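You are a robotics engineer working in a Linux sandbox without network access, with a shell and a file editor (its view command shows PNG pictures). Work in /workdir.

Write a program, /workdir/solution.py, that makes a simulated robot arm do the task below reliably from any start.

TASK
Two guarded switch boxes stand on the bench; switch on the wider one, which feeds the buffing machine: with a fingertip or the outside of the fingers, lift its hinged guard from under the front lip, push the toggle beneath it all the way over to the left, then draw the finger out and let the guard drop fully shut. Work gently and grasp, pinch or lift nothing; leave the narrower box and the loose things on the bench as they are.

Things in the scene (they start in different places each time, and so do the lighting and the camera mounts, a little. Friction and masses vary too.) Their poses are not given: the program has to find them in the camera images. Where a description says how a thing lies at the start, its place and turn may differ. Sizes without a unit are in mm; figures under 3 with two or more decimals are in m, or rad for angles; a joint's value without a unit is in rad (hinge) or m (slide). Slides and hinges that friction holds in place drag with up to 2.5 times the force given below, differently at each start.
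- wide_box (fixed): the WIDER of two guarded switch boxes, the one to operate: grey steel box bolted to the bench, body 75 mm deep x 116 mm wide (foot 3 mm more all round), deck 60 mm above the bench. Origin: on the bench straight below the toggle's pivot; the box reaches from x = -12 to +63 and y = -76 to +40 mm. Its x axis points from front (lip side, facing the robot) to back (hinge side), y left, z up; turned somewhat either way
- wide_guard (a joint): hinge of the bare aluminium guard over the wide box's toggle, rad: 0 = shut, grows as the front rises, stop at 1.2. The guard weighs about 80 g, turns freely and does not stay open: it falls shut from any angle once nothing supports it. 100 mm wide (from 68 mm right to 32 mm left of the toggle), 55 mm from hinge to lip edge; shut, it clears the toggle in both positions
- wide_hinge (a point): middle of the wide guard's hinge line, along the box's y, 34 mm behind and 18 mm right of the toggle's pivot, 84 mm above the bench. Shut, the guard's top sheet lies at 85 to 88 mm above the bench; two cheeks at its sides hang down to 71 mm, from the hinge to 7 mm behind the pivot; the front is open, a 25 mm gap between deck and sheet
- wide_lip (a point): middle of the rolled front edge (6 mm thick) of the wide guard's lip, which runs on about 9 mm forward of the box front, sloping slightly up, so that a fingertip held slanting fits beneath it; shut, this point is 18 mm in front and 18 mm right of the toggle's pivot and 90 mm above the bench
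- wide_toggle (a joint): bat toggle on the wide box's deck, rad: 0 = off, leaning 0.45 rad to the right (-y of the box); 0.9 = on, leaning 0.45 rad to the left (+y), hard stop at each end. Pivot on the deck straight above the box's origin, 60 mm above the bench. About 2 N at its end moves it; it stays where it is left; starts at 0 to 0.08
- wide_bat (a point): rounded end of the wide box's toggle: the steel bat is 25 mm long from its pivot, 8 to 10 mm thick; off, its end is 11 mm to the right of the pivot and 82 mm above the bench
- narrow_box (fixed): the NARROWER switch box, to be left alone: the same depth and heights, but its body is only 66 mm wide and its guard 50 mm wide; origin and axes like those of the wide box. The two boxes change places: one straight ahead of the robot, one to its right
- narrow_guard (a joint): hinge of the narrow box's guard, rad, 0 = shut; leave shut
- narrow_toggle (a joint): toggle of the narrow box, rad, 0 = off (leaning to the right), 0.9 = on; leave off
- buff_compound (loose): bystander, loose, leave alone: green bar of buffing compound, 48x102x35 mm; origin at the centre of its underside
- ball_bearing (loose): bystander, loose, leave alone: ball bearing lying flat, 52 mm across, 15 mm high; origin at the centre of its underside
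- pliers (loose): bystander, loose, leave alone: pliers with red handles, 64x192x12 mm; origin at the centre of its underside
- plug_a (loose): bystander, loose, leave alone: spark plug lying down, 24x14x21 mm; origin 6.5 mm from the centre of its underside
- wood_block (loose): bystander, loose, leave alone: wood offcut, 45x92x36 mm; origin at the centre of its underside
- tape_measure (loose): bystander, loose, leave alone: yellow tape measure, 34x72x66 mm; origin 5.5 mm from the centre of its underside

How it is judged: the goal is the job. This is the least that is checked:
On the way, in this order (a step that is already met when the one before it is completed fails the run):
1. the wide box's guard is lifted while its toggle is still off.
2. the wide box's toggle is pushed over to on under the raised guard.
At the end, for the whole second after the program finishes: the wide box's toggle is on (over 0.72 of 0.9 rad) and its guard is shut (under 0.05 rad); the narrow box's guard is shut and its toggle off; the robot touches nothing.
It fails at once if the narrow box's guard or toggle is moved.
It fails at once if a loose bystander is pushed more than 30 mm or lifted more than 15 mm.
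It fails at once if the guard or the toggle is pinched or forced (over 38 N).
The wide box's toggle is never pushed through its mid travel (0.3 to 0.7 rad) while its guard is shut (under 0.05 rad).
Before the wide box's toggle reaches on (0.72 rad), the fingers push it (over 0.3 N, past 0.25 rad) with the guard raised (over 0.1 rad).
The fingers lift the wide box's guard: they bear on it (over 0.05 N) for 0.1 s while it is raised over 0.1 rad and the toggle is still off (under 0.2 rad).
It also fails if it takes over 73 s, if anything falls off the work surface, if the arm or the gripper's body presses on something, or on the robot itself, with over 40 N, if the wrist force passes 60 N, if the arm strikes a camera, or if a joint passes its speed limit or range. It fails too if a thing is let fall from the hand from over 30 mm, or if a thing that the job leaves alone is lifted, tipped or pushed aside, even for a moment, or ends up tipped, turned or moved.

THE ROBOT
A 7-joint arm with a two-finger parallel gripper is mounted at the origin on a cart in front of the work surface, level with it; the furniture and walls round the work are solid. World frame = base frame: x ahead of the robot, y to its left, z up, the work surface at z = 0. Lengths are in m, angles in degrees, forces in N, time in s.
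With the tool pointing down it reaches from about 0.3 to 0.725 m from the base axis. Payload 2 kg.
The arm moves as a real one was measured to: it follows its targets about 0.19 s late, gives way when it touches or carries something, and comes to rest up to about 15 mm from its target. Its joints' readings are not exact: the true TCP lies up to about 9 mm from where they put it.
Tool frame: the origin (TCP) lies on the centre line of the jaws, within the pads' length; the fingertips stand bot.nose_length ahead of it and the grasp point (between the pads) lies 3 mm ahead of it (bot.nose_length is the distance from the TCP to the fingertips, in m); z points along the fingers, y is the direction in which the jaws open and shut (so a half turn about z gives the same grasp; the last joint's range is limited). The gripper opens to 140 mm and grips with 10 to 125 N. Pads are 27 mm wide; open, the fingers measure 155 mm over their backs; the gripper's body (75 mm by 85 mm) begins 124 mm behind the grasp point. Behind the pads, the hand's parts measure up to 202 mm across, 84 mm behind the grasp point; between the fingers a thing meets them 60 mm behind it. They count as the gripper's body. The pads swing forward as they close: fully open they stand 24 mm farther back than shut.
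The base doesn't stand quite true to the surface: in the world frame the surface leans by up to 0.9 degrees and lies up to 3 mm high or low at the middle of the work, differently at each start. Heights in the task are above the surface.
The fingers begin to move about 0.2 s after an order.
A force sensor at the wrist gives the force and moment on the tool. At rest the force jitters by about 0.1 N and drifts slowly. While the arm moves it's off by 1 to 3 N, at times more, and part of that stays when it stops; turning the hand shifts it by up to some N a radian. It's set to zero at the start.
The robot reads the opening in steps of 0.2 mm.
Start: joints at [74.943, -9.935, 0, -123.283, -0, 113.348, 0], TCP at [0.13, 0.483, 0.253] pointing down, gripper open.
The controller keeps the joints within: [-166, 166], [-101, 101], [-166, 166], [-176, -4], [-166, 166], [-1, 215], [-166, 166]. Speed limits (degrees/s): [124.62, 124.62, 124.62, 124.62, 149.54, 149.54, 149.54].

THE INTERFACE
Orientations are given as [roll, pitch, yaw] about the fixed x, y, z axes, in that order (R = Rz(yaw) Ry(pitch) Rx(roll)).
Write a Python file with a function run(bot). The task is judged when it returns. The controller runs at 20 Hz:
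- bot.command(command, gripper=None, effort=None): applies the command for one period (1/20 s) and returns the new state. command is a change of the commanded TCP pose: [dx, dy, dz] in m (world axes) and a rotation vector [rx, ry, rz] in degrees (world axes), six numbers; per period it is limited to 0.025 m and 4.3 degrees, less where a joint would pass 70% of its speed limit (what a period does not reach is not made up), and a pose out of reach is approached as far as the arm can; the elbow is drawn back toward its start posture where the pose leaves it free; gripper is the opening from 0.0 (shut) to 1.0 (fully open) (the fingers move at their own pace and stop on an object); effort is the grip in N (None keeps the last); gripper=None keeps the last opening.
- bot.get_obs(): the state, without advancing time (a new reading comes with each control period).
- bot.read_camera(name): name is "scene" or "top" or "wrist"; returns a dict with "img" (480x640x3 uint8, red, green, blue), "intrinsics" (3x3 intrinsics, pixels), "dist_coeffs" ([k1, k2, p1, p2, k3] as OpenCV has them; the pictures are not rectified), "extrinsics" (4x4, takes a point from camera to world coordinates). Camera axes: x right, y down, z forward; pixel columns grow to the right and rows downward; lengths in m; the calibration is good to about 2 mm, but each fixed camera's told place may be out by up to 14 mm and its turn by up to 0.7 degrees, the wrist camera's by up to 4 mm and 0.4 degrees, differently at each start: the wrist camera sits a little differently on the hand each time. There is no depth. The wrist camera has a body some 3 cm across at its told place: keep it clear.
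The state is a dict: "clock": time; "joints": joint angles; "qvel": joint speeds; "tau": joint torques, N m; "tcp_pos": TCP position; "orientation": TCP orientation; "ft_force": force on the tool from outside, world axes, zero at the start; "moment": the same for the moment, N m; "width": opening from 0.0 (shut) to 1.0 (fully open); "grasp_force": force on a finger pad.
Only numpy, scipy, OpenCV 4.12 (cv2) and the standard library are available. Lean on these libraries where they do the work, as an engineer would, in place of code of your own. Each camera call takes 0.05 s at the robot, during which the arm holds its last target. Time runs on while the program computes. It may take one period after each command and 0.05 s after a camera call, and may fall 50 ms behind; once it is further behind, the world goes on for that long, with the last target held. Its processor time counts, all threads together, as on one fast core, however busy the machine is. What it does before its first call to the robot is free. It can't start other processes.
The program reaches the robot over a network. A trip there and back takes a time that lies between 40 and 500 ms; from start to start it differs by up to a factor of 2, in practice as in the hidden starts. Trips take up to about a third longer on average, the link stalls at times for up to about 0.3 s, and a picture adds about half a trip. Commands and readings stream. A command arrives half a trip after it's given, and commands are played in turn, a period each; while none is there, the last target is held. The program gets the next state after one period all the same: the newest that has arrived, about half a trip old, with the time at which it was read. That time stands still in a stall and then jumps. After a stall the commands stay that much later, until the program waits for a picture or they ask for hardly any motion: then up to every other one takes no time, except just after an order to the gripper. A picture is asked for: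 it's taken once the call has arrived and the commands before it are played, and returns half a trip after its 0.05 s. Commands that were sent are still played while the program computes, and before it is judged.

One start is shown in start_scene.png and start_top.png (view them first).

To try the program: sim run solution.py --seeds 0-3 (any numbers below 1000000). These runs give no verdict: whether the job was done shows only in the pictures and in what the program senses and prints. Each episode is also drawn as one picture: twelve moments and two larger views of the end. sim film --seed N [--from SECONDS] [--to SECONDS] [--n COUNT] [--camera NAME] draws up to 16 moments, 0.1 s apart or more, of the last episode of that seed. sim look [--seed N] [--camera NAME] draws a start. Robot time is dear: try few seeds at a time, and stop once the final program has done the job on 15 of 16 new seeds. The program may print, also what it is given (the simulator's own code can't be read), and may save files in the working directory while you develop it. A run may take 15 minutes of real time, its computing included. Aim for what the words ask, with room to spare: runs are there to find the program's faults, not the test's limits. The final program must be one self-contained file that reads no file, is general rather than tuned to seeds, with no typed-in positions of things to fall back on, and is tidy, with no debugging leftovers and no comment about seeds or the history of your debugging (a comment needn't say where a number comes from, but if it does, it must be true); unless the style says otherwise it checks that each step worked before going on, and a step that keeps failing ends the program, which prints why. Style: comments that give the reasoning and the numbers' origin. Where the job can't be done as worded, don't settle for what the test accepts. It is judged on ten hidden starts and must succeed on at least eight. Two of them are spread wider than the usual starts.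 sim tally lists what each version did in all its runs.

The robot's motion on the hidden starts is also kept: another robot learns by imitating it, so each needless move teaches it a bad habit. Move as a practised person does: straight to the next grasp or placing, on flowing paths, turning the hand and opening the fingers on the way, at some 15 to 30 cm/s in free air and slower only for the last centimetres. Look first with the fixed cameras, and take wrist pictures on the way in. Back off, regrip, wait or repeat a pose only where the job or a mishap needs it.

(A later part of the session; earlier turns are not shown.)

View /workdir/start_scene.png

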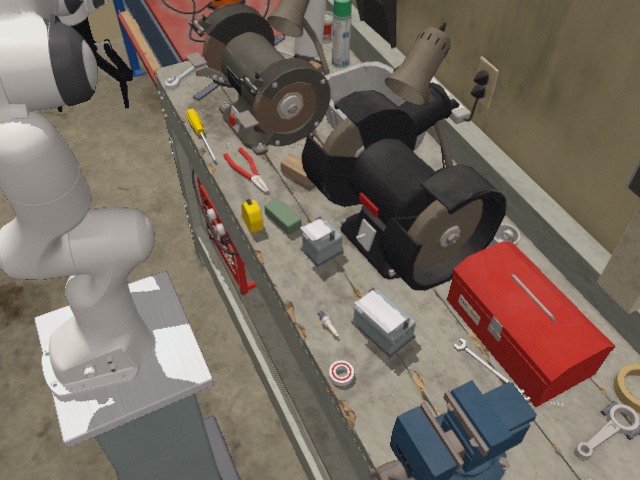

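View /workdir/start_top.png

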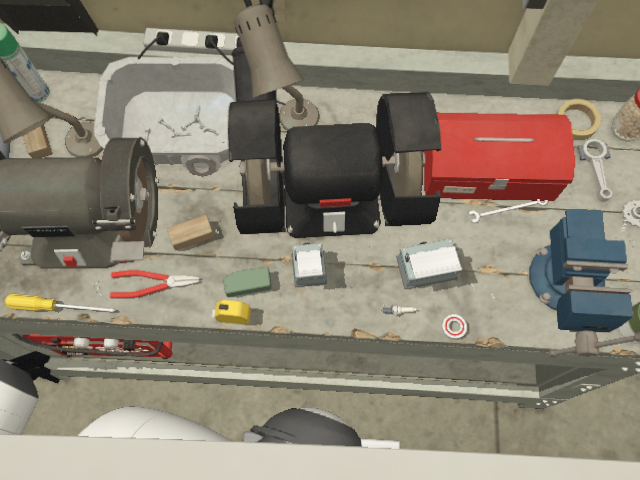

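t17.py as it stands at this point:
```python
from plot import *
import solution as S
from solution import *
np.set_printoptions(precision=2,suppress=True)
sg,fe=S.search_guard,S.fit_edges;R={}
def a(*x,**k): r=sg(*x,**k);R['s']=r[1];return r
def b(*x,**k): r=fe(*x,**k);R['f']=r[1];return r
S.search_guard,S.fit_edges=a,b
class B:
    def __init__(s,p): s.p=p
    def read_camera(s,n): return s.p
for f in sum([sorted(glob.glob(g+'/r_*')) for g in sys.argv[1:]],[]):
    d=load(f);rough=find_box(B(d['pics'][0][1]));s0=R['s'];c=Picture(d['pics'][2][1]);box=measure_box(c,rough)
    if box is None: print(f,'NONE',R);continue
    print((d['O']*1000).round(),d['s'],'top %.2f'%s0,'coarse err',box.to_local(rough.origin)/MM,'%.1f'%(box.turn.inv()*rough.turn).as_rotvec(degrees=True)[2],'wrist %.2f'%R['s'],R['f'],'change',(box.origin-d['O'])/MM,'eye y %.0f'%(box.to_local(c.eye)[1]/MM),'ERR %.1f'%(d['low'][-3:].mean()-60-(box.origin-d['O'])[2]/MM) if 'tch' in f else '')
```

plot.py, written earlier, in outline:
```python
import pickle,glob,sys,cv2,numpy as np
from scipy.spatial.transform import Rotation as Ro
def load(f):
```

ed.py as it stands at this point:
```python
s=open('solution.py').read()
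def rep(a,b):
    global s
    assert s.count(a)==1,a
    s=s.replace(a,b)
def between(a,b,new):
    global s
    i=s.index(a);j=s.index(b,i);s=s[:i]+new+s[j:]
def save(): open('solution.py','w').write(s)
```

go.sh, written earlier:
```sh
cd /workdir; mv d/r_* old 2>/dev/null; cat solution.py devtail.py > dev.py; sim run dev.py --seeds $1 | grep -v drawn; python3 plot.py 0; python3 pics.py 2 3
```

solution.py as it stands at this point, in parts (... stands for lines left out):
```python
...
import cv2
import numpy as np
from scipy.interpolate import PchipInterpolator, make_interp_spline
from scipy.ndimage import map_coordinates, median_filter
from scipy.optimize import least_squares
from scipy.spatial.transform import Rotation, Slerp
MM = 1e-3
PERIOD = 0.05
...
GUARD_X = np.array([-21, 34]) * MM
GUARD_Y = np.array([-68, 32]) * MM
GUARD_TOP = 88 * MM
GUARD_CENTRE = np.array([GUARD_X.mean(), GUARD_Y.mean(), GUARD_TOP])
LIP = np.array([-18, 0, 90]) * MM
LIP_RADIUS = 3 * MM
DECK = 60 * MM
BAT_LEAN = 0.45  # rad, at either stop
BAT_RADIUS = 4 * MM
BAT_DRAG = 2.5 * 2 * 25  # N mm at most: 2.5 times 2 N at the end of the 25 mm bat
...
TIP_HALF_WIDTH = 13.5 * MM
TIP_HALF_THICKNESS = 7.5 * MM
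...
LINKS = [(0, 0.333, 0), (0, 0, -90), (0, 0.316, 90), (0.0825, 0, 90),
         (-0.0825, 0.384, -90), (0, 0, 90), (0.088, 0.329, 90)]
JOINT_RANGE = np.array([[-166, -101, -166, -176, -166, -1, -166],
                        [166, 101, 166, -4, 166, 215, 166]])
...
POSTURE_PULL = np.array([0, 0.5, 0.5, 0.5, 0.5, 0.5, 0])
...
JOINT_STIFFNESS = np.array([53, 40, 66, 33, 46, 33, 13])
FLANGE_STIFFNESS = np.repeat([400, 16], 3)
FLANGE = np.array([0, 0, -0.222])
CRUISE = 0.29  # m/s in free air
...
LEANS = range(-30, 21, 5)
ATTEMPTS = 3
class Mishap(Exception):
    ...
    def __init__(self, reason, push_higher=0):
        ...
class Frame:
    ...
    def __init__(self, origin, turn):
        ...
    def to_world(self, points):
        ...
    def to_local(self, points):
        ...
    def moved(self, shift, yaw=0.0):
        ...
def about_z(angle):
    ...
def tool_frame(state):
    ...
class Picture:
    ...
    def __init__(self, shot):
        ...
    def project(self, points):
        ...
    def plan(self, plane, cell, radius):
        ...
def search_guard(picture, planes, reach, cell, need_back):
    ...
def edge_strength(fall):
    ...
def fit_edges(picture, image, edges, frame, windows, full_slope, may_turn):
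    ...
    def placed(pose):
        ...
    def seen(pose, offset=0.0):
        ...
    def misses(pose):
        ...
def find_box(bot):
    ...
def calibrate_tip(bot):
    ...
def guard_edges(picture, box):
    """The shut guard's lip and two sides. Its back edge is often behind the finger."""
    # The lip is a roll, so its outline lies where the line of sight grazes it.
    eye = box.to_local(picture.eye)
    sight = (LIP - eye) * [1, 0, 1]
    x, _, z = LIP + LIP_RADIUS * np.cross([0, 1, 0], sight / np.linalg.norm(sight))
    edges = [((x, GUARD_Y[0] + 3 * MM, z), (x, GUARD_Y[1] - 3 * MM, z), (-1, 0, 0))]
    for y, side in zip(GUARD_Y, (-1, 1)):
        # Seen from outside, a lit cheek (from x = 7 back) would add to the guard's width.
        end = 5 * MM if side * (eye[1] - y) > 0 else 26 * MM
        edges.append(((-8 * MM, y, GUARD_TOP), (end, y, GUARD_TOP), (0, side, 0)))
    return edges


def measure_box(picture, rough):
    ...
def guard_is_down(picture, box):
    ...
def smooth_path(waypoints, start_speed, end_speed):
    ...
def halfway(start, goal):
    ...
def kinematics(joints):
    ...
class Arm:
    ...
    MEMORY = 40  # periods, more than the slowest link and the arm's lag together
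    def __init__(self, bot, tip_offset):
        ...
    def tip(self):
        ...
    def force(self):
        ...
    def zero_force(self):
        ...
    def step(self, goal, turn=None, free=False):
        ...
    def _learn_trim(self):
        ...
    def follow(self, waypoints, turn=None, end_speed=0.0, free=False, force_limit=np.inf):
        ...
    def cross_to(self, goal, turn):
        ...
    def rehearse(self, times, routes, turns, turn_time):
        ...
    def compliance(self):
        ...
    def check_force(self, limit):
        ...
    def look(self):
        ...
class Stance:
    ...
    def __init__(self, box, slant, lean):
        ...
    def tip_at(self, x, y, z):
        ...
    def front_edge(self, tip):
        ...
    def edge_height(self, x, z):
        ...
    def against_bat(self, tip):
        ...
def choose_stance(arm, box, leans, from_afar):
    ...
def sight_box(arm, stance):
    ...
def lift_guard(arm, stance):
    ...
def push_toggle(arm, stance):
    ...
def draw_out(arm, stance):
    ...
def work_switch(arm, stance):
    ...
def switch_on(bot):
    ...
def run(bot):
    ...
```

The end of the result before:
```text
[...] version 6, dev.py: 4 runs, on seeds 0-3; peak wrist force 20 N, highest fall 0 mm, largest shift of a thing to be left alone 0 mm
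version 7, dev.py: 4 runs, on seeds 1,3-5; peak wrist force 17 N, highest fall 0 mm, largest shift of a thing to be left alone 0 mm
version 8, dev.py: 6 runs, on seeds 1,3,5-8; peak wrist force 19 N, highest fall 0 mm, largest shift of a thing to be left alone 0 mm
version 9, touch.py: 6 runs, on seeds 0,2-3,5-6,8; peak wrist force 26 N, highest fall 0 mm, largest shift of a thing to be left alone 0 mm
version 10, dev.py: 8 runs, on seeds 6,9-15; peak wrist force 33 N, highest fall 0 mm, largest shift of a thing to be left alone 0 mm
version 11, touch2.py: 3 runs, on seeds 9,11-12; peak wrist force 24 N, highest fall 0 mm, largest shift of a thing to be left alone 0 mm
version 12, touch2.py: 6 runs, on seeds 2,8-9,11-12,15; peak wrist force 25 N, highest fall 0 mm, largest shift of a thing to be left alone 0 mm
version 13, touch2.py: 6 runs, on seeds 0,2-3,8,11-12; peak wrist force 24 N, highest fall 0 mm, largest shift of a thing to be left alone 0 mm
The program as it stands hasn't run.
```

```bash
cd /workdir && sed -n 315,378p solution.py; cat t15.py; python3 t17.py tch tch0 tch1 keep
```

```text
    def __init__(self, bot, tip_offset):
        self.bot, self.tip_offset = bot, tip_offset
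        self.state = bot.get_obs()
        self.goal, self.turn = self.tip, tool_frame(self.state).turn
        self.start_posture = np.radians(self.state["joints"])
        self.speed = 0.0
        self.trim = np.zeros(3)
        self.lag = 0  # periods from sending a target to reading its effect
        self.sent = [self.goal] * self.MEMORY
        self.in_free_air = [False] * self.MEMORY
        self.reached = []
        self.forces = [np.zeros(3)] * self.MEMORY
        self.force_zero = np.zeros(3)

    @property
    def tip(self):
        return tool_frame(self.state).to_world(self.tip_offset)

    @property
    def force(self):
        """Contact force; the median of three readings drops the spikes of first touches."""
        return np.median(self.forces[-3:], axis=0) - self.force_zero

    def zero_force(self):
        self.force_zero = np.median(self.forces[-10:], axis=0)

    def step(self, goal, turn=None, free=False):
        """Send one period's target. The trim learns only from targets marked `free`."""
        turn = self.turn if turn is None else turn
        target = goal + self.trim
        swing = turn.apply(self.tip_offset) - self.turn.apply(self.tip_offset)
        spin = (turn * self.turn.inv()).as_rotvec(degrees=True)
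        self.state = self.bot.command(np.r_[target - self.sent[-1] - swing, spin], gripper=0.0)
        self.goal, self.turn = goal, turn
        self.sent.append(target)
        self.in_free_air.append(free)
        self.reached.append(self.tip)
        self.forces.append(self.state["ft_force"])
        if self.in_free_air[-1 - self.lag] and np.linalg.norm(self.force) < 3.5:
            self._learn_trim()

    def _learn_trim(self):
        # Compare the reading with the target that caused it. The link's delay wanders, and a
        # stall adds up to 6 periods, so take the best match, lest lateness pass for an offset.
        ages = np.linspace(max(self.lag - 2, 0), self.lag + 6, 33)
        past = make_interp_spline(np.arange(self.MEMORY), self.sent[:-self.MEMORY - 1:-1], k=1)(ages)
        change = min(past - self.tip - self.trim, key=np.linalg.norm)
        self.trim = np.clip(self.trim + 0.25 * change, -15 * MM, 15 * MM)

    def follow(self, waypoints, turn=None, end_speed=0.0, free=False, force_limit=np.inf):
        """Move through (point, speed) pairs, turning the hand to `turn` on the way."""
        turning = Slerp([0, 1], Rotation.concatenate([self.turn, self.turn if turn is None else turn]))
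        start_speed, self.speed = self.speed, 0.0
        start = (self.goal, waypoints[0][1])
        for point, share in smooth_path([start, *waypoints], start_speed, end_speed):
            self.step(point, turning(share), free)
            self.check_force(force_limit)
        self.speed = end_speed

    def cross_to(self, goal, turn):
        """Swing over to `goal` in free air, and time the link and the arm on the way."""
        self.follow([(halfway(self.goal, goal), CRUISE), (goal, CRUISE)], turn)
        # The delay is the shift that best lays the last second's readings on the targets.
        sent, reached = np.array(self.sent), np.array(self.reached[-20:])
from plot import *
import solution as S
from solution import *
T=[]
for f in sorted(glob.glob('tch/r_*')):
    d=load(f);box=Frame(d['O'],about_z(d['yaw']));c=Picture(d['pics'][2][1]);k=5
    err=d['low'][-3:].mean()-60;print(d['O'].round(3),d['s'],'true-est z',err.round(1),'eye',box.to_local(c.eye)/MM)
    row=[]
    for y in(-68,32):
        uv=c.project(box.to_world(np.array([[5,y,88.]])*MM))[0].astype(int);u0,v0=uv[0]-30,uv[1]-50
        im=cv2.resize(c.rgb[v0:v0+100,u0:u0+60,::-1].astype('u1'),None,fx=k,fy=k,interpolation=cv2.INTER_CUBIC)
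        for p in c.project(box.to_world(np.array([(x,y,88) for x in range(-8,35,3)]+[(34,y+a*np.sign(-18-y),88) for a in range(0,12,2)]+[(-20.3,y+a*np.sign(-18-y),88) for a in range(0,12,2)],float)*MM)): cv2.circle(im,tuple(((p-[u0,v0]+.5)*k).astype(int)),1,(0,0,255),-1)
        row.append(im)
    im=np.hstack(row);cv2.putText(im,'s%d err %.1f'%(d['s'],err),(5,15),0,.6,(0,255,255),2);T.append(im)
cv2.imwrite('d/m2.png',np.vstack([np.hstack(T[:3]),np.hstack(T[3:])]))
[464.  65.   6.] -30 top 0.78 coarse err [-19.51   0.67  -5.73] -0.6 wrist 0.80 [0.75 1.   0.88] change [0. 0. 0.] eye y 61 ERR -5.4
[472. -14.   4.] -30 top 0.77 coarse err [ 7.77  9.24 -3.63] -1.2 wrist 0.85 [0.96 1.   1.  ] change [0. 0. 0.] eye y 70 ERR 3.3
[469.  64.  10.] -25 top 0.83 coarse err [ 6.07  1.71 -9.62] -1.4 wrist 0.83 [0.79 0.96 1.  ] change [0. 0. 0.] eye y 62 ERR -1.8
[449.  81.   6.] -20 top 0.84 coarse err [-0.3  -4.09 -5.81] -2.3 wrist 0.92 [0.96 0.79 1.  ] change [0. 0. 0.] eye y 29 ERR -0.6
[ 486. -176.    2.] 20 top 0.77 coarse err [-1.76 14.08 -2.16] -1.6 wrist 0.86 [0.62 0.92 1.  ] change [0. 0. 0.] eye y -63 ERR 1.6
[ 463. -201.   -6.] 5 top 0.78 coarse err [-0.52 -7.5   5.61] 0.7 wrist 0.87 [0.79 1.   1.  ] change [0. 0. 0.] eye y -70 ERR 4.6
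[ 463. -102.   13.] -30 top 0.71 coarse err [  0.38  -2.35 -13.37] -2.5 wrist 0.86 [1. 1. 1.] change [-0.19  0.24  0.26] eye y 124 ERR 0.1
[470.  66.  13.] -30 top 0.83 coarse err [  5.39  -0.61 -13.35] -2.1 wrist 0.84 [0.96 1.   1.  ] change [-0.3   0.35  0.38] eye y 122 ERR -1.2
[473. -13.   7.] -30 top 0.77 coarse err [ 6.62  7.45 -6.87] -1.3 wrist 0.81 [1. 1. 1.] change [-0.23  0.3   0.31] eye y 130 ERR 1.2
[450.  81.   8.] -25 top 0.84 coarse err [-0.93 -5.08 -8.57] -2.4 wrist 0.89 [1. 1. 1.] change [-0.07  0.08  0.1 ] eye y 74 ERR -3.0
[ 463. -201.   -6.] 10 top 0.78 coarse err [-0.64 -7.77  6.44] 0.7 wrist 0.88 [0.83 1.   1.  ] change [ 0.13  0.08 -0.19] eye y -78 ERR 4.2
[ 452. -303.   -9.] 5 top 0.79 coarse err [-5.46  3.87 10.  ] 1.9 wrist 0.83 [1. 1. 1.] change [ 0.46  0.31 -0.74] eye y -71 ERR 3.4
[ 485. -175.    0.] 20 top 0.77 coarse err [-0.84 13.36 -0.22] -1.5 wrist 0.89 [0.92 1.   1.  ] change [ 0.07  0.06 -0.12] eye y -99 ERR 3.5
[465.  67.   8.] -30 top 0.78 coarse err [-21.34  -0.61  -8.04] -0.7 wrist 0.69 [0.79 1.   1.  ] change [ 0.15 -0.07 -0.12] eye y 122 ERR -7.4
[ 542. -215.   -0.] -5 top 0.78 coarse err [14.92  0.58  0.43] 1.0 wrist 0.82 [0.88 1.   1.  ] change [0.01 0.01 0.01] eye y -24 ERR 4.1
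[470. -15.   1.] -30 top 0.77 coarse err [ 9.22 10.21 -0.9 ] -1.2 wrist 0.81 [1. 1. 1.] change [0. 0. 0.] eye y 5 ERR 9.5
[461.  61.  -1.] -30 top 0.78 coarse err [-23.52   5.11   1.52] -0.6 wrist 0.77 [1.   1.   0.92] change [ 6.93  0.51 -0.03] eye y -3 ERR 1.6
[473.  93.   4.] -20 top 0.75 coarse err [-4.9  11.11 -4.26] -2.0 wrist 0.86 [0.96 1.   1.  ] change [-0.01 -0.   -0.01] eye y 15 ERR 0.2
[448.  79.   4.] -20 top 0.84 coarse err [-0.13 -2.56 -4.41] -2.2 wrist 0.87 [0.92 1.   1.  ] change [ 0.01 -0.   -0.01] eye y -0 ERR 0.8
[ 485. -176.    5.] 20 top 0.77 coarse err [-1.47 13.92 -5.13] -1.6 wrist 0.93 [0.92 1.   1.  ] change [-0.09 -0.01 -0.01] eye y -15 ERR -1.4
[ 542. -215.   -0.] -15 top 0.78 coarse err [14.71  0.12  0.33] 1.0 wrist 0.83 [0.92 1.   1.  ] change [0.01 0.   0.  ] eye y -16 ERR 2.8
[ 463. -201.   -6.] 10 top 0.78 coarse err [-0.54 -7.77  6.39] 0.8 wrist 0.88 [1. 1. 1.] change [ 0.08  0.07 -0.16] eye y -79 
[ 452. -303.   -9.] 5 top 0.79 coarse err [-5.48  3.85 10.04] 1.9 wrist 0.83 [1. 1. 1.] change [ 0.49  0.33 -0.79] eye y -71 
[ 532. -279.    1.] 0 top 0.74 coarse err [-11.98  30.32  -1.17] -2.2 wrist 0.77 [1.   1.   0.79] change [-0. -0. -0.] eye y -5 
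[ 511. -235.   -2.] 0 top 0.81 coarse err [7.56 5.22 2.01] -0.9 wrist 0.86 [0.79 1.   1.  ] change [ 0.02  0.01 -0.  ] eye y -36 
[ 463. -102.   13.] -30 top 0.71 coarse err [  0.38  -2.35 -13.37] -2.5 wrist 0.86 [1. 1. 1.] change [-0.19  0.24  0.26] eye y 124 
[450.  81.   8.] -25 top 0.84 coarse err [-0.9  -5.08 -8.58] -2.4 wrist 0.89 [1. 1. 1.] change [-0.07  0.09  0.12] eye y 74 
[462. -86.  11.] -30 top 0.84 coarse err [-10.31   3.05 -11.02] -1.8 wrist 0.86 [1. 1. 1.] change [-0.1   0.27  0.23] eye y 132 
[ 463. -102.   13.] -30 top 0.71 coarse err [  0.36  -2.35 -13.38] -2.5 wrist 0.86 [1. 1. 1.] change [-0.16  0.24  0.24] eye y 124 
[ 542. -215.   -0.] -5 top 0.78 coarse err [14.92  0.58  0.43] 1.0 wrist 0.82 [0.88 1.   1.  ] change [0.01 0.01 0.01] eye y -24 
[465.  67.   8.] -30 top 0.78 coarse err [-21.34  -0.61  -8.04] -0.7 wrist 0.69 [0.79 1.   1.  ] change [ 0.15 -0.07 -0.12] eye y 122 
[ 568. -264.    3.] 0 top 0.78 coarse err [ 4.94 17.43 -3.25] -2.9 wrist 0.69 [0.88 1.   1.  ] change [-0.04 -0.01  0.02] eye y -17 
[ 439. -216.   -2.] 20 top 0.86 coarse err [17.32  6.17  1.54] -1.5 wrist 0.81 [0.96 1.   1.  ] change [-0.06 -0.09  0.14] eye y -107 
[ 485. -175.    0.] 20 top 0.77 coarse err [-0.84 13.36 -0.22] -1.5 wrist 0.89 [0.92 1.   1.  ] change [ 0.07  0.06 -0.12] eye y -99 
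[475.  97.  10.] -30 top 0.75 coarse err [ -6.51   6.55 -10.39] -1.8 wrist 0.84 [1. 1. 1.] change [-0.13  0.15  0.16] eye y 128
```

```bash
cd /workdir && python3 t15.py && cat > t18.py <<'E'
from plot import *
import solution as S
from solution import *
import matplotlib; matplotlib.use('Agg'); import matplotlib.pyplot as P
fs=sum([sorted(glob.glob(g+'/r_*')) for g in('tch','tch0')],[])
fig,ax=P.subplots(4,4,figsize=(18,14));ax=ax.ravel()
for a,f in zip(ax,fs):
    d=load(f);box=Frame(d['O'],about_z(d['yaw']));c=Picture(d['pics'][2][1])
    err=d['low'][-3:].mean()-60;ey=box.to_local(c.eye)[1]/MM
    y0=32 if ey>-18 else -68;sg=np.sign(y0)
    o=np.linspace(-5,5,81)
    for x in(-16,-12,-8,-4,0,4,12,20):
        p=c.project(box.to_world(np.array([(x,y0+sg*k,88) for k in o])*MM))
        a.plot(o,map_coordinates(c.whiteness,p.T[::-1],order=1),label=str(x))
    a.set_title('s%d err %.1f eye %.0f'%(d['s'],err,ey));a.grid()
ax[0].legend();P.tight_layout();P.savefig('d/m.png',dpi=80)
E
python3 t18.py
```

View /workdir/d/m2.png

```text
[0.5 0.1 0. ] -30 true-est z -5.4 eye [-195.3   61.   297.7]
[ 0.5 -0.   0. ] -30 true-est z 3.3 eye [-168.4   70.3  300.9]
[0.5 0.1 0. ] -25 true-est z -1.8 eye [-170.3   61.8  295.8]
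[0.4 0.1 0. ] -20 true-est z -0.6 eye [-180.4   28.5  308.5]
[ 0.5 -0.2  0. ] 20 true-est z 1.6 eye [-184.7  -62.7  306.7]
[ 0.5 -0.2 -0. ] 5 true-est z 4.6 eye [-189.1  -70.3  323.7]
Traceback (most recent call last):
  File "/workdir/t18.py", line 4, in <module>
    import matplotlib; matplotlib.use('Agg'); import matplotlib.pyplot as P
    ^^^^^^^^^^^^^^^^^
ModuleNotFoundError: No module named 'matplotlib'
```

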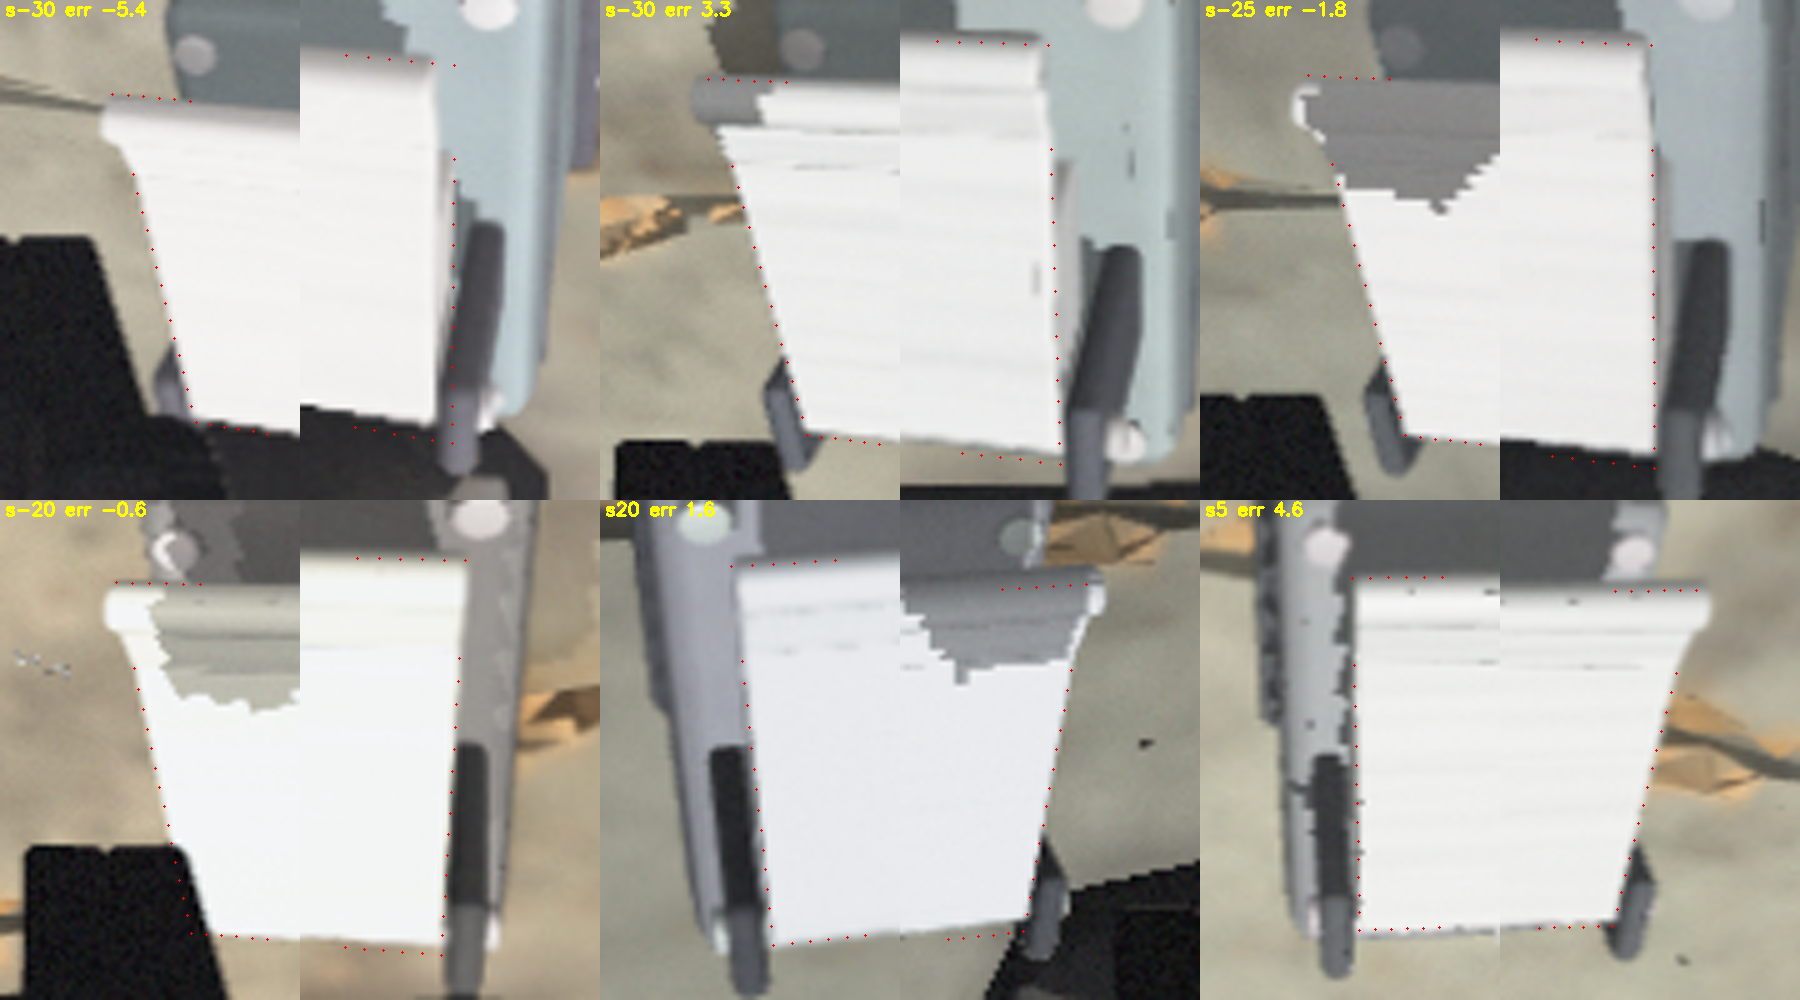

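```bash
cd /workdir && cat > e.py <<'E'
from ed import *
import ed
ed.between("        # Seen from outside, a lit cheek","    return edges","""        start, end = (-8 * MM, y, GUARD_TOP), (26 * MM, y, GUARD_TOP)
        if side * (eye[1] - y) > 0:
            # Seen from outside, a lit cheek would add to the guard's width: use the lip's end.
            start, end = (LIP[0], y, LIP[2]), (-10 * MM, y, GUARD_TOP)
        edges.append((start, end, (0, side, 0)))
""")
save()
E
python3 e.py; python3 t17.py tch tch0 tch1 keep | cut -c1-20,60-
```

```text
[464.  65.   6.] -30.55] -0.8 wrist 0.80 [0.75 1.   1.  ] change [ 2.68 -1.76 -3.17] eye y 64 ERR -2.2
[472. -14.   4.] -30] -1.3 wrist 0.85 [0.96 1.   1.  ] change [ 0.12 -0.15 -0.2 ] eye y 71 ERR 3.5
[469.  64.  10.] -25] -1.4 wrist 0.83 [0.79 0.96 1.  ] change [ 0.32 -0.34 -0.49] eye y 62 ERR -1.3
[449.  81.   6.] -20] -2.2 wrist 0.92 [0.96 0.79 1.  ] change [-0.04  0.04  0.08] eye y 28 ERR -0.6
[ 486. -176.    2.] 16] -1.6 wrist 0.86 [0.62 0.92 1.  ] change [0. 0. 0.] eye y -63 ERR 1.6
[ 463. -201.   -6.] 4] 0.7 wrist 0.87 [0.75 1.   1.  ] change [ 0.27  0.27 -0.43] eye y -71 ERR 5.0
[ 463. -102.   13.] -13.47] -2.6 wrist 0.86 [1.   1.   0.83] change [-0.26  0.33  0.36] eye y 124 ERR 0.0
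[470.  66.  13.] -30.63] -2.3 wrist 0.84 [0.92 1.   1.  ] change [-0.62  0.57  0.66] eye y 122 ERR -1.4
[473. -13.   7.] -30] -1.4 wrist 0.81 [1.   1.   0.92] change [-0.18  0.19  0.21] eye y 131 ERR 1.3
[450.  81.   8.] -25] -2.5 wrist 0.89 [1. 1. 1.] change [-0.05  0.04  0.07] eye y 74 ERR -3.0
[ 463. -201.   -6.] 44] 1.0 wrist 0.88 [0.96 1.   1.  ] change [ 0.11  0.11 -0.19] eye y -79 ERR 4.2
[ 452. -303.   -9.] 1] 1.9 wrist 0.83 [1. 1. 1.] change [ 0.26  0.18 -0.45] eye y -71 ERR 3.1
[ 485. -175.    0.] 75] -1.4 wrist 0.89 [0.92 1.   1.  ] change [ 0.83  0.66 -1.08] eye y -100 ERR 4.5
[465.  67.   8.] -30.54] -0.8 wrist 0.69 [0.79 1.   1.  ] change [-0.35  0.3   0.38] eye y 122 ERR -7.9
[ 542. -215.   -0.] 43] 1.0 wrist 0.82 [0.88 1.   1.  ] change [0.01 0.01 0.01] eye y -24 ERR 4.1
[470. -15.   1.] -30] -1.2 wrist 0.81 [1. 1. 1.] change [0. 0. 0.] eye y 5 ERR 9.5
[461.  61.  -1.] -30.52] -0.6 wrist 0.77 [1.   1.   0.92] change [ 6.93  0.51 -0.03] eye y -3 ERR 1.6
[473.  93.   4.] -20] -2.0 wrist 0.86 [0.96 1.   1.  ] change [-0.01 -0.   -0.01] eye y 15 ERR 0.2
[448.  79.   4.] -20] -2.2 wrist 0.87 [0.92 1.   1.  ] change [ 0.01 -0.   -0.01] eye y -0 ERR 0.8
[ 485. -176.    5.] 13] -1.6 wrist 0.93 [0.92 1.   1.  ] change [-0.09 -0.01 -0.01] eye y -15 ERR -1.4
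[ 542. -215.   -0.] .33] 1.0 wrist 0.83 [0.92 1.   1.  ] change [0.01 0.   0.  ] eye y -16 ERR 2.8
[ 463. -201.   -6.] 48] 1.0 wrist 0.88 [1. 1. 1.] change [ 0.15  0.15 -0.25] eye y -79 
[ 452. -303.   -9.] 7] 1.9 wrist 0.83 [1. 1. 1.] change [ 0.31  0.22 -0.53] eye y -71 
[ 532. -279.    1.] 1.17] -2.2 wrist 0.77 [1.   1.   0.79] change [-0. -0. -0.] eye y -5 
[ 511. -235.   -2.] -0.9 wrist 0.86 [0.79 1.   1.  ] change [ 0.02  0.01 -0.  ] eye y -36 
[ 463. -102.   13.] -13.47] -2.6 wrist 0.86 [1.   1.   0.83] change [-0.26  0.33  0.36] eye y 124 
[450.  81.   8.] -25] -2.5 wrist 0.89 [1. 1. 1.] change [-0.05  0.05  0.07] eye y 74 
[462. -86.  11.] -30.26] -1.9 wrist 0.86 [1.   1.   0.83] change [-0.24  0.54  0.48] eye y 132 
[ 463. -102.   13.] -13.48] -2.6 wrist 0.86 [1.   1.   0.83] change [-0.25  0.33  0.35] eye y 124 
[ 542. -215.   -0.] 43] 1.0 wrist 0.82 [0.88 1.   1.  ] change [0.01 0.01 0.01] eye y -24 
[465.  67.   8.] -30.54] -0.8 wrist 0.69 [0.79 1.   1.  ] change [-0.35  0.3   0.38] eye y 122 
[ 568. -264.    3.] 5] -2.9 wrist 0.69 [0.88 1.   1.  ] change [-0.04 -0.01  0.02] eye y -17 
[ 439. -216.   -2.] 61] -1.4 wrist 0.81 [0.96 1.   1.  ] change [-0.   -0.03  0.07] eye y -108 
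[ 485. -175.    0.] 75] -1.4 wrist 0.89 [0.92 1.   1.  ] change [ 0.83  0.66 -1.08] eye y -100 
[475.  97.  10.] -30] -1.8 wrist 0.84 [1.   1.   0.92] change [ 0.25 -0.34 -0.32] eye y 129
```

```bash
cd /workdir && sh go.sh 11,12,20,21,22,23
```

```text
seed 11: ran (14.32 s, 0.4 s of it while the program computed)
  peaks (forces smoothed over 0.04 s; joint_speed as a share of its limit): {'wrist_N': 13.27, 'joint_speed': 0.26}
  printed:
    box [0.467 0.064 0.003] 5 30 -30 lag 8 cal [ 2.2 -1.4 22.1]
    lift_guard 4.0; push_toggle 7.6; Toggle on its stop: 10.7 N at 15 mm above the pivot, +0.3 mm from the expected place.
    draw_out 9.8; pull 0.4
    The wide box is switched on and its guard is shut.
seed 12: ran (17.97 s, 0.28 s of it while the program computed)
  peaks (forces smoothed over 0.04 s; joint_speed as a share of its limit): {'wrist_N': 18.83, 'joint_speed': 0.42}
  printed:
    box [ 0.486 -0.176  0.002] 2 30 20 lag 12 cal [-1.9  0.7 18.3]
    lift_guard 4.9; push_toggle 8.8; Toggle on its stop: 15.2 N at 17 mm above the pivot, -0.6 mm from the expected place.
    draw_out 12.8; pull 0.3
    The wide box is switched on and its guard is shut.
seed 20: ran (17.39 s, 0.33 s of it while the program computed)
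  peaks (forces smoothed over 0.04 s; joint_speed as a share of its limit): {'wrist_N': 15.43, 'joint_speed': 0.48}
  printed:
    box [ 0.458 -0.316  0.003] 4 30 0 lag 12 cal [-0.8 -0.  19.4]
    lift_guard 5.4; push_toggle 10.2; Toggle on its stop: 9.7 N at 19 mm above the pivot, +1.3 mm from the expected place.
    draw_out 12.5; pull 0.5
    The wide box is switched on and its guard is shut.
seed 21: ran (16.37 s, 0.31 s of it while the program computed)
  peaks (forces smoothed over 0.04 s; joint_speed as a share of its limit): {'wrist_N': 14.69, 'joint_speed': 0.26}
  printed:
    box [0.452 0.032 0.008] 5 26 -30 lag 10 cal [-2.2 -0.3 19.6]
    lift_guard 4.2; push_toggle 9.1; Toggle on its stop: 11.0 N at 15 mm above the pivot, +0.5 mm from the expected place.
    draw_out 11.5; pull -0.0
    The wide box is switched on and its guard is shut.
seed 22: ran (18.04 s, 0.36 s of it while the program computed)
  peaks (forces smoothed over 0.04 s; joint_speed as a share of its limit): {'wrist_N': 15.48, 'joint_speed': 0.47}
  printed:
    box [ 0.501 -0.302 -0.003] -12 30 10 lag 9 cal [ 0.2 -0.6 22.1]
    lift_guard 5.3; push_toggle 9.3; Toggle on its stop: 14.1 N at 17 mm above the pivot, -1.3 mm from the expected place.
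    draw_out 13.2; pull -0.0
    The wide box is switched on and its guard is shut.
seed 23: ran (16.94 s, 0.35 s of it while the program computed)
  peaks (forces smoothed over 0.04 s; joint_speed as a share of its limit): {'wrist_N': 15.32, 'joint_speed': 0.27}
  printed:
    box [0.458 0.026 0.011] 6 26 -30 lag 11 cal [ 0.5 -0.4 17.5]
    lift_guard 4.5; push_toggle 9.3; Toggle on its stop: 11.1 N at 15 mm above the pivot, +0.7 mm from the expected place.
    draw_out 11.8; pull 0.0
    The wide box is switched on and its guard is shut.
6 run
```

View /workdir/d/m2.png

View /workdir/d/m.png

View /workdir/d/fp.png

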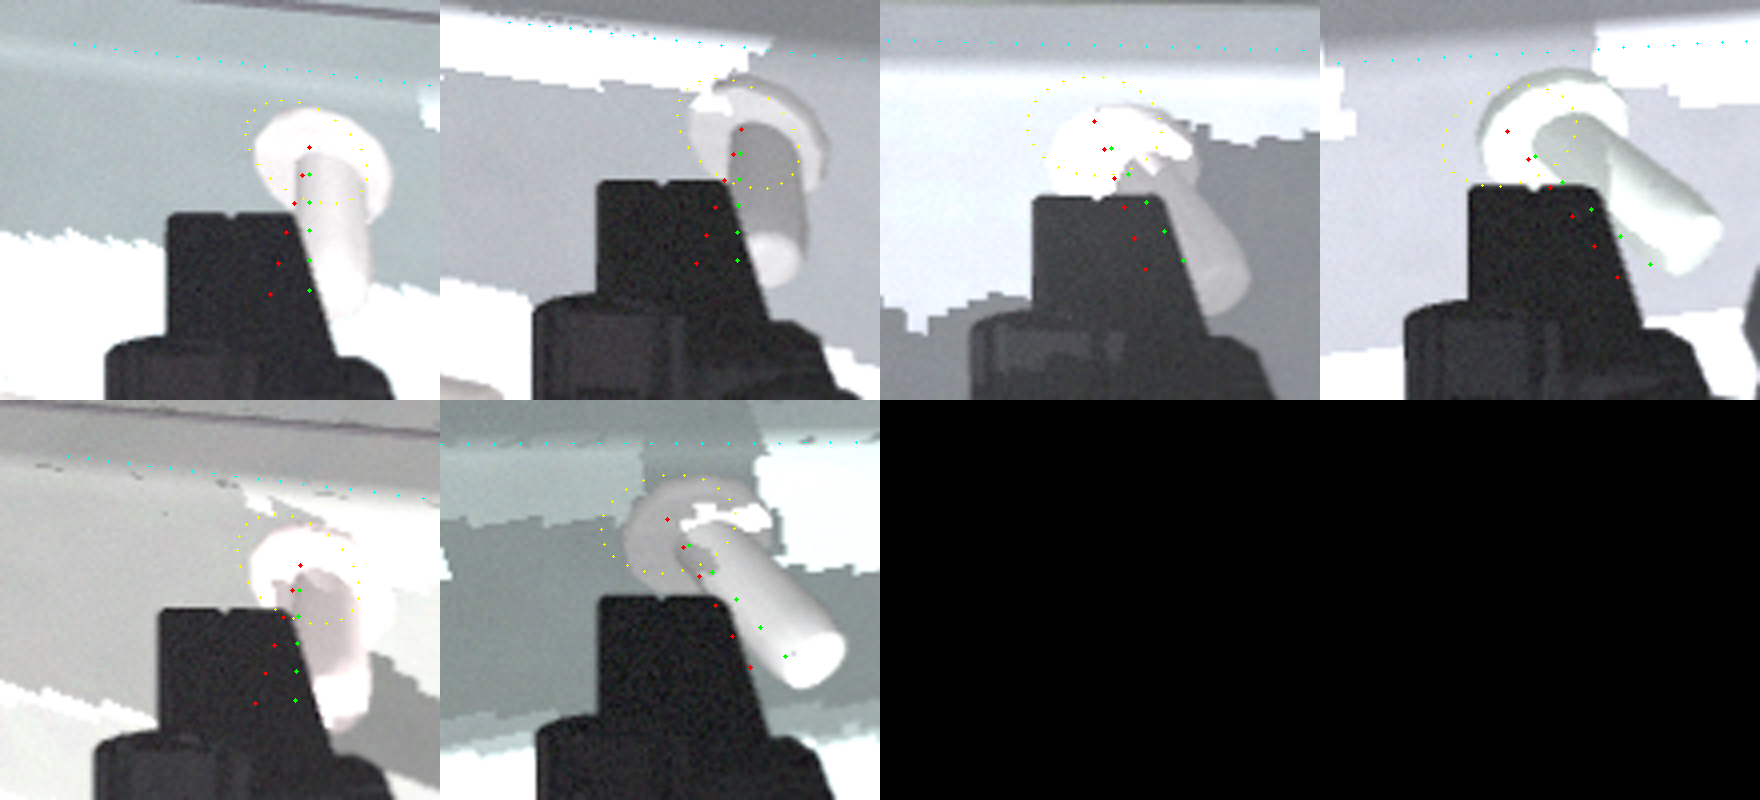

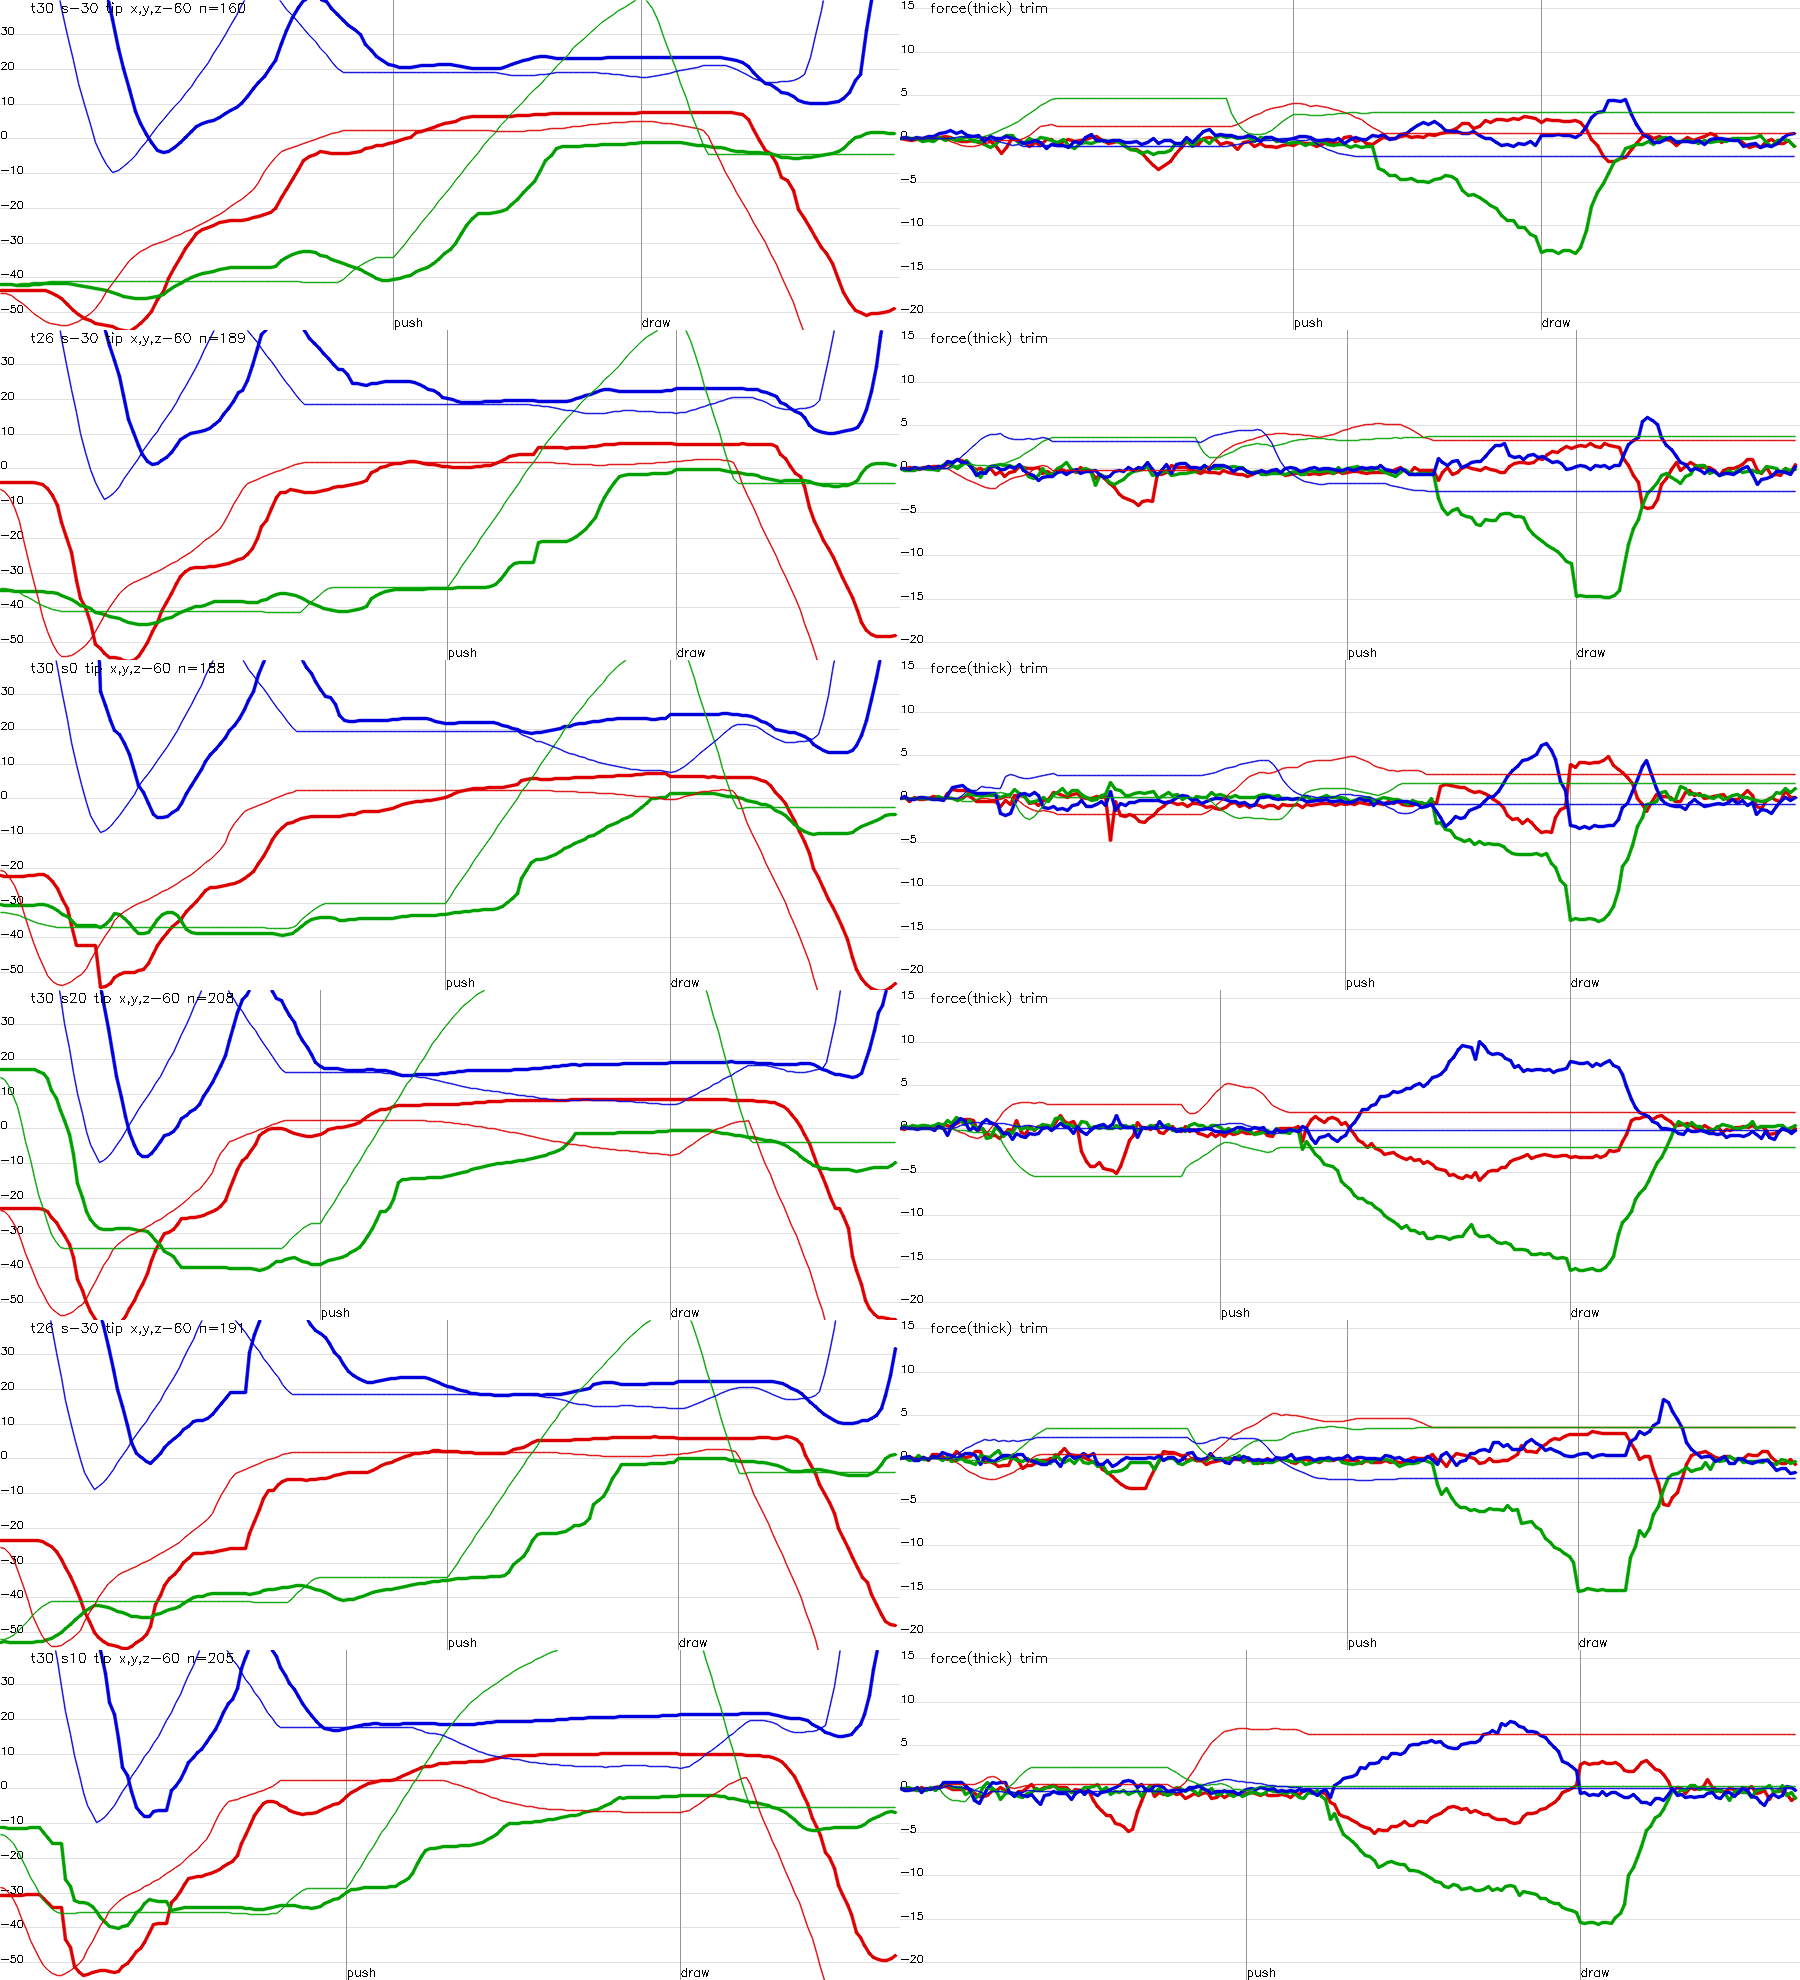

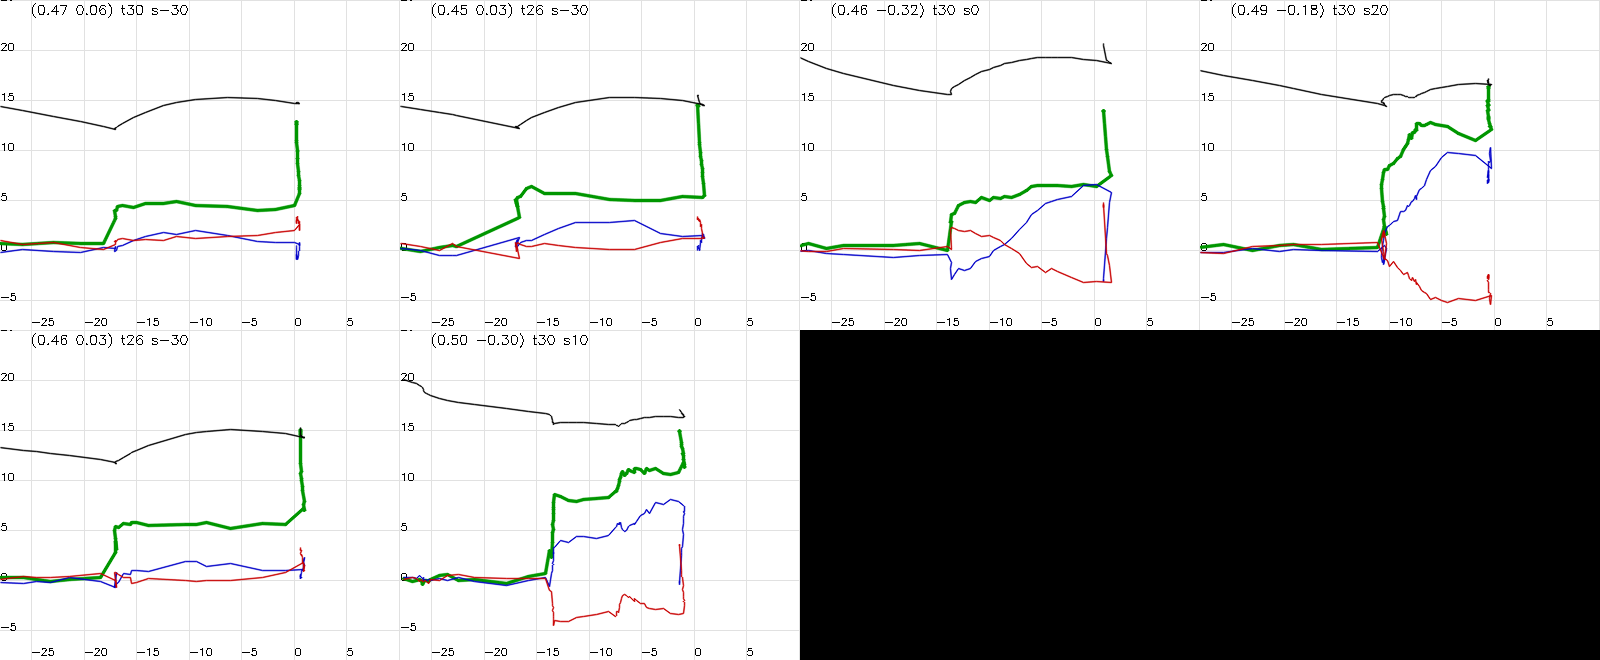

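```bash
cd /workdir && ls pics | head -8; ls pics | wc -l; cat pics.py | head -30; cat grab.py; sim --help 2>&1 | head -30
```

```text
film_10_0.png
film_10_1.png
film_10_2.png
film_13_0.png
film_13_1.png
film_13_2.png
film_17_0.png
film_17_1.png
69
import pickle,glob,cv2,numpy as np,sys
a=int(sys.argv[1]);n=int(sys.argv[2]);rows=[]
for f in sorted(glob.glob('/workdir/d/r_*')):
    t=[cv2.resize(p[1]['img'][190:350,250:410,::-1],None,fx=3,fy=3,interpolation=cv2.INTER_CUBIC) for p in pickle.load(open(f,'rb'))['pics'][a:a+n]]
    if t: rows.append(np.hstack(t+[t[0]*0]*(n-len(t))))
cv2.imwrite('/workdir/d/m2.png',np.vstack(rows))
import numpy as np, cv2, pickle, time, os
def run(bot):
    o=bot.get_obs(); print(o, bot.nose_length, [a for a in dir(bot) if not a.startswith('_')])
    out={'obs':o}
    for n in ('top','scene','wrist'):
        c=bot.read_camera(n); out[n]=c
        print(n,c['intrinsics'],c['dist_coeffs'],c['extrinsics'],bot.get_obs()['clock'], list(c.keys()))
    pickle.dump(out,open('/workdir/d/g_%d.pkl'%(time.time()*1000),'wb'))
usage: sim [-h] {run,look,film,tally} ...

positional arguments:
  {run,look,film,tally}

options:
  -h, --help            show this help message and exit
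```

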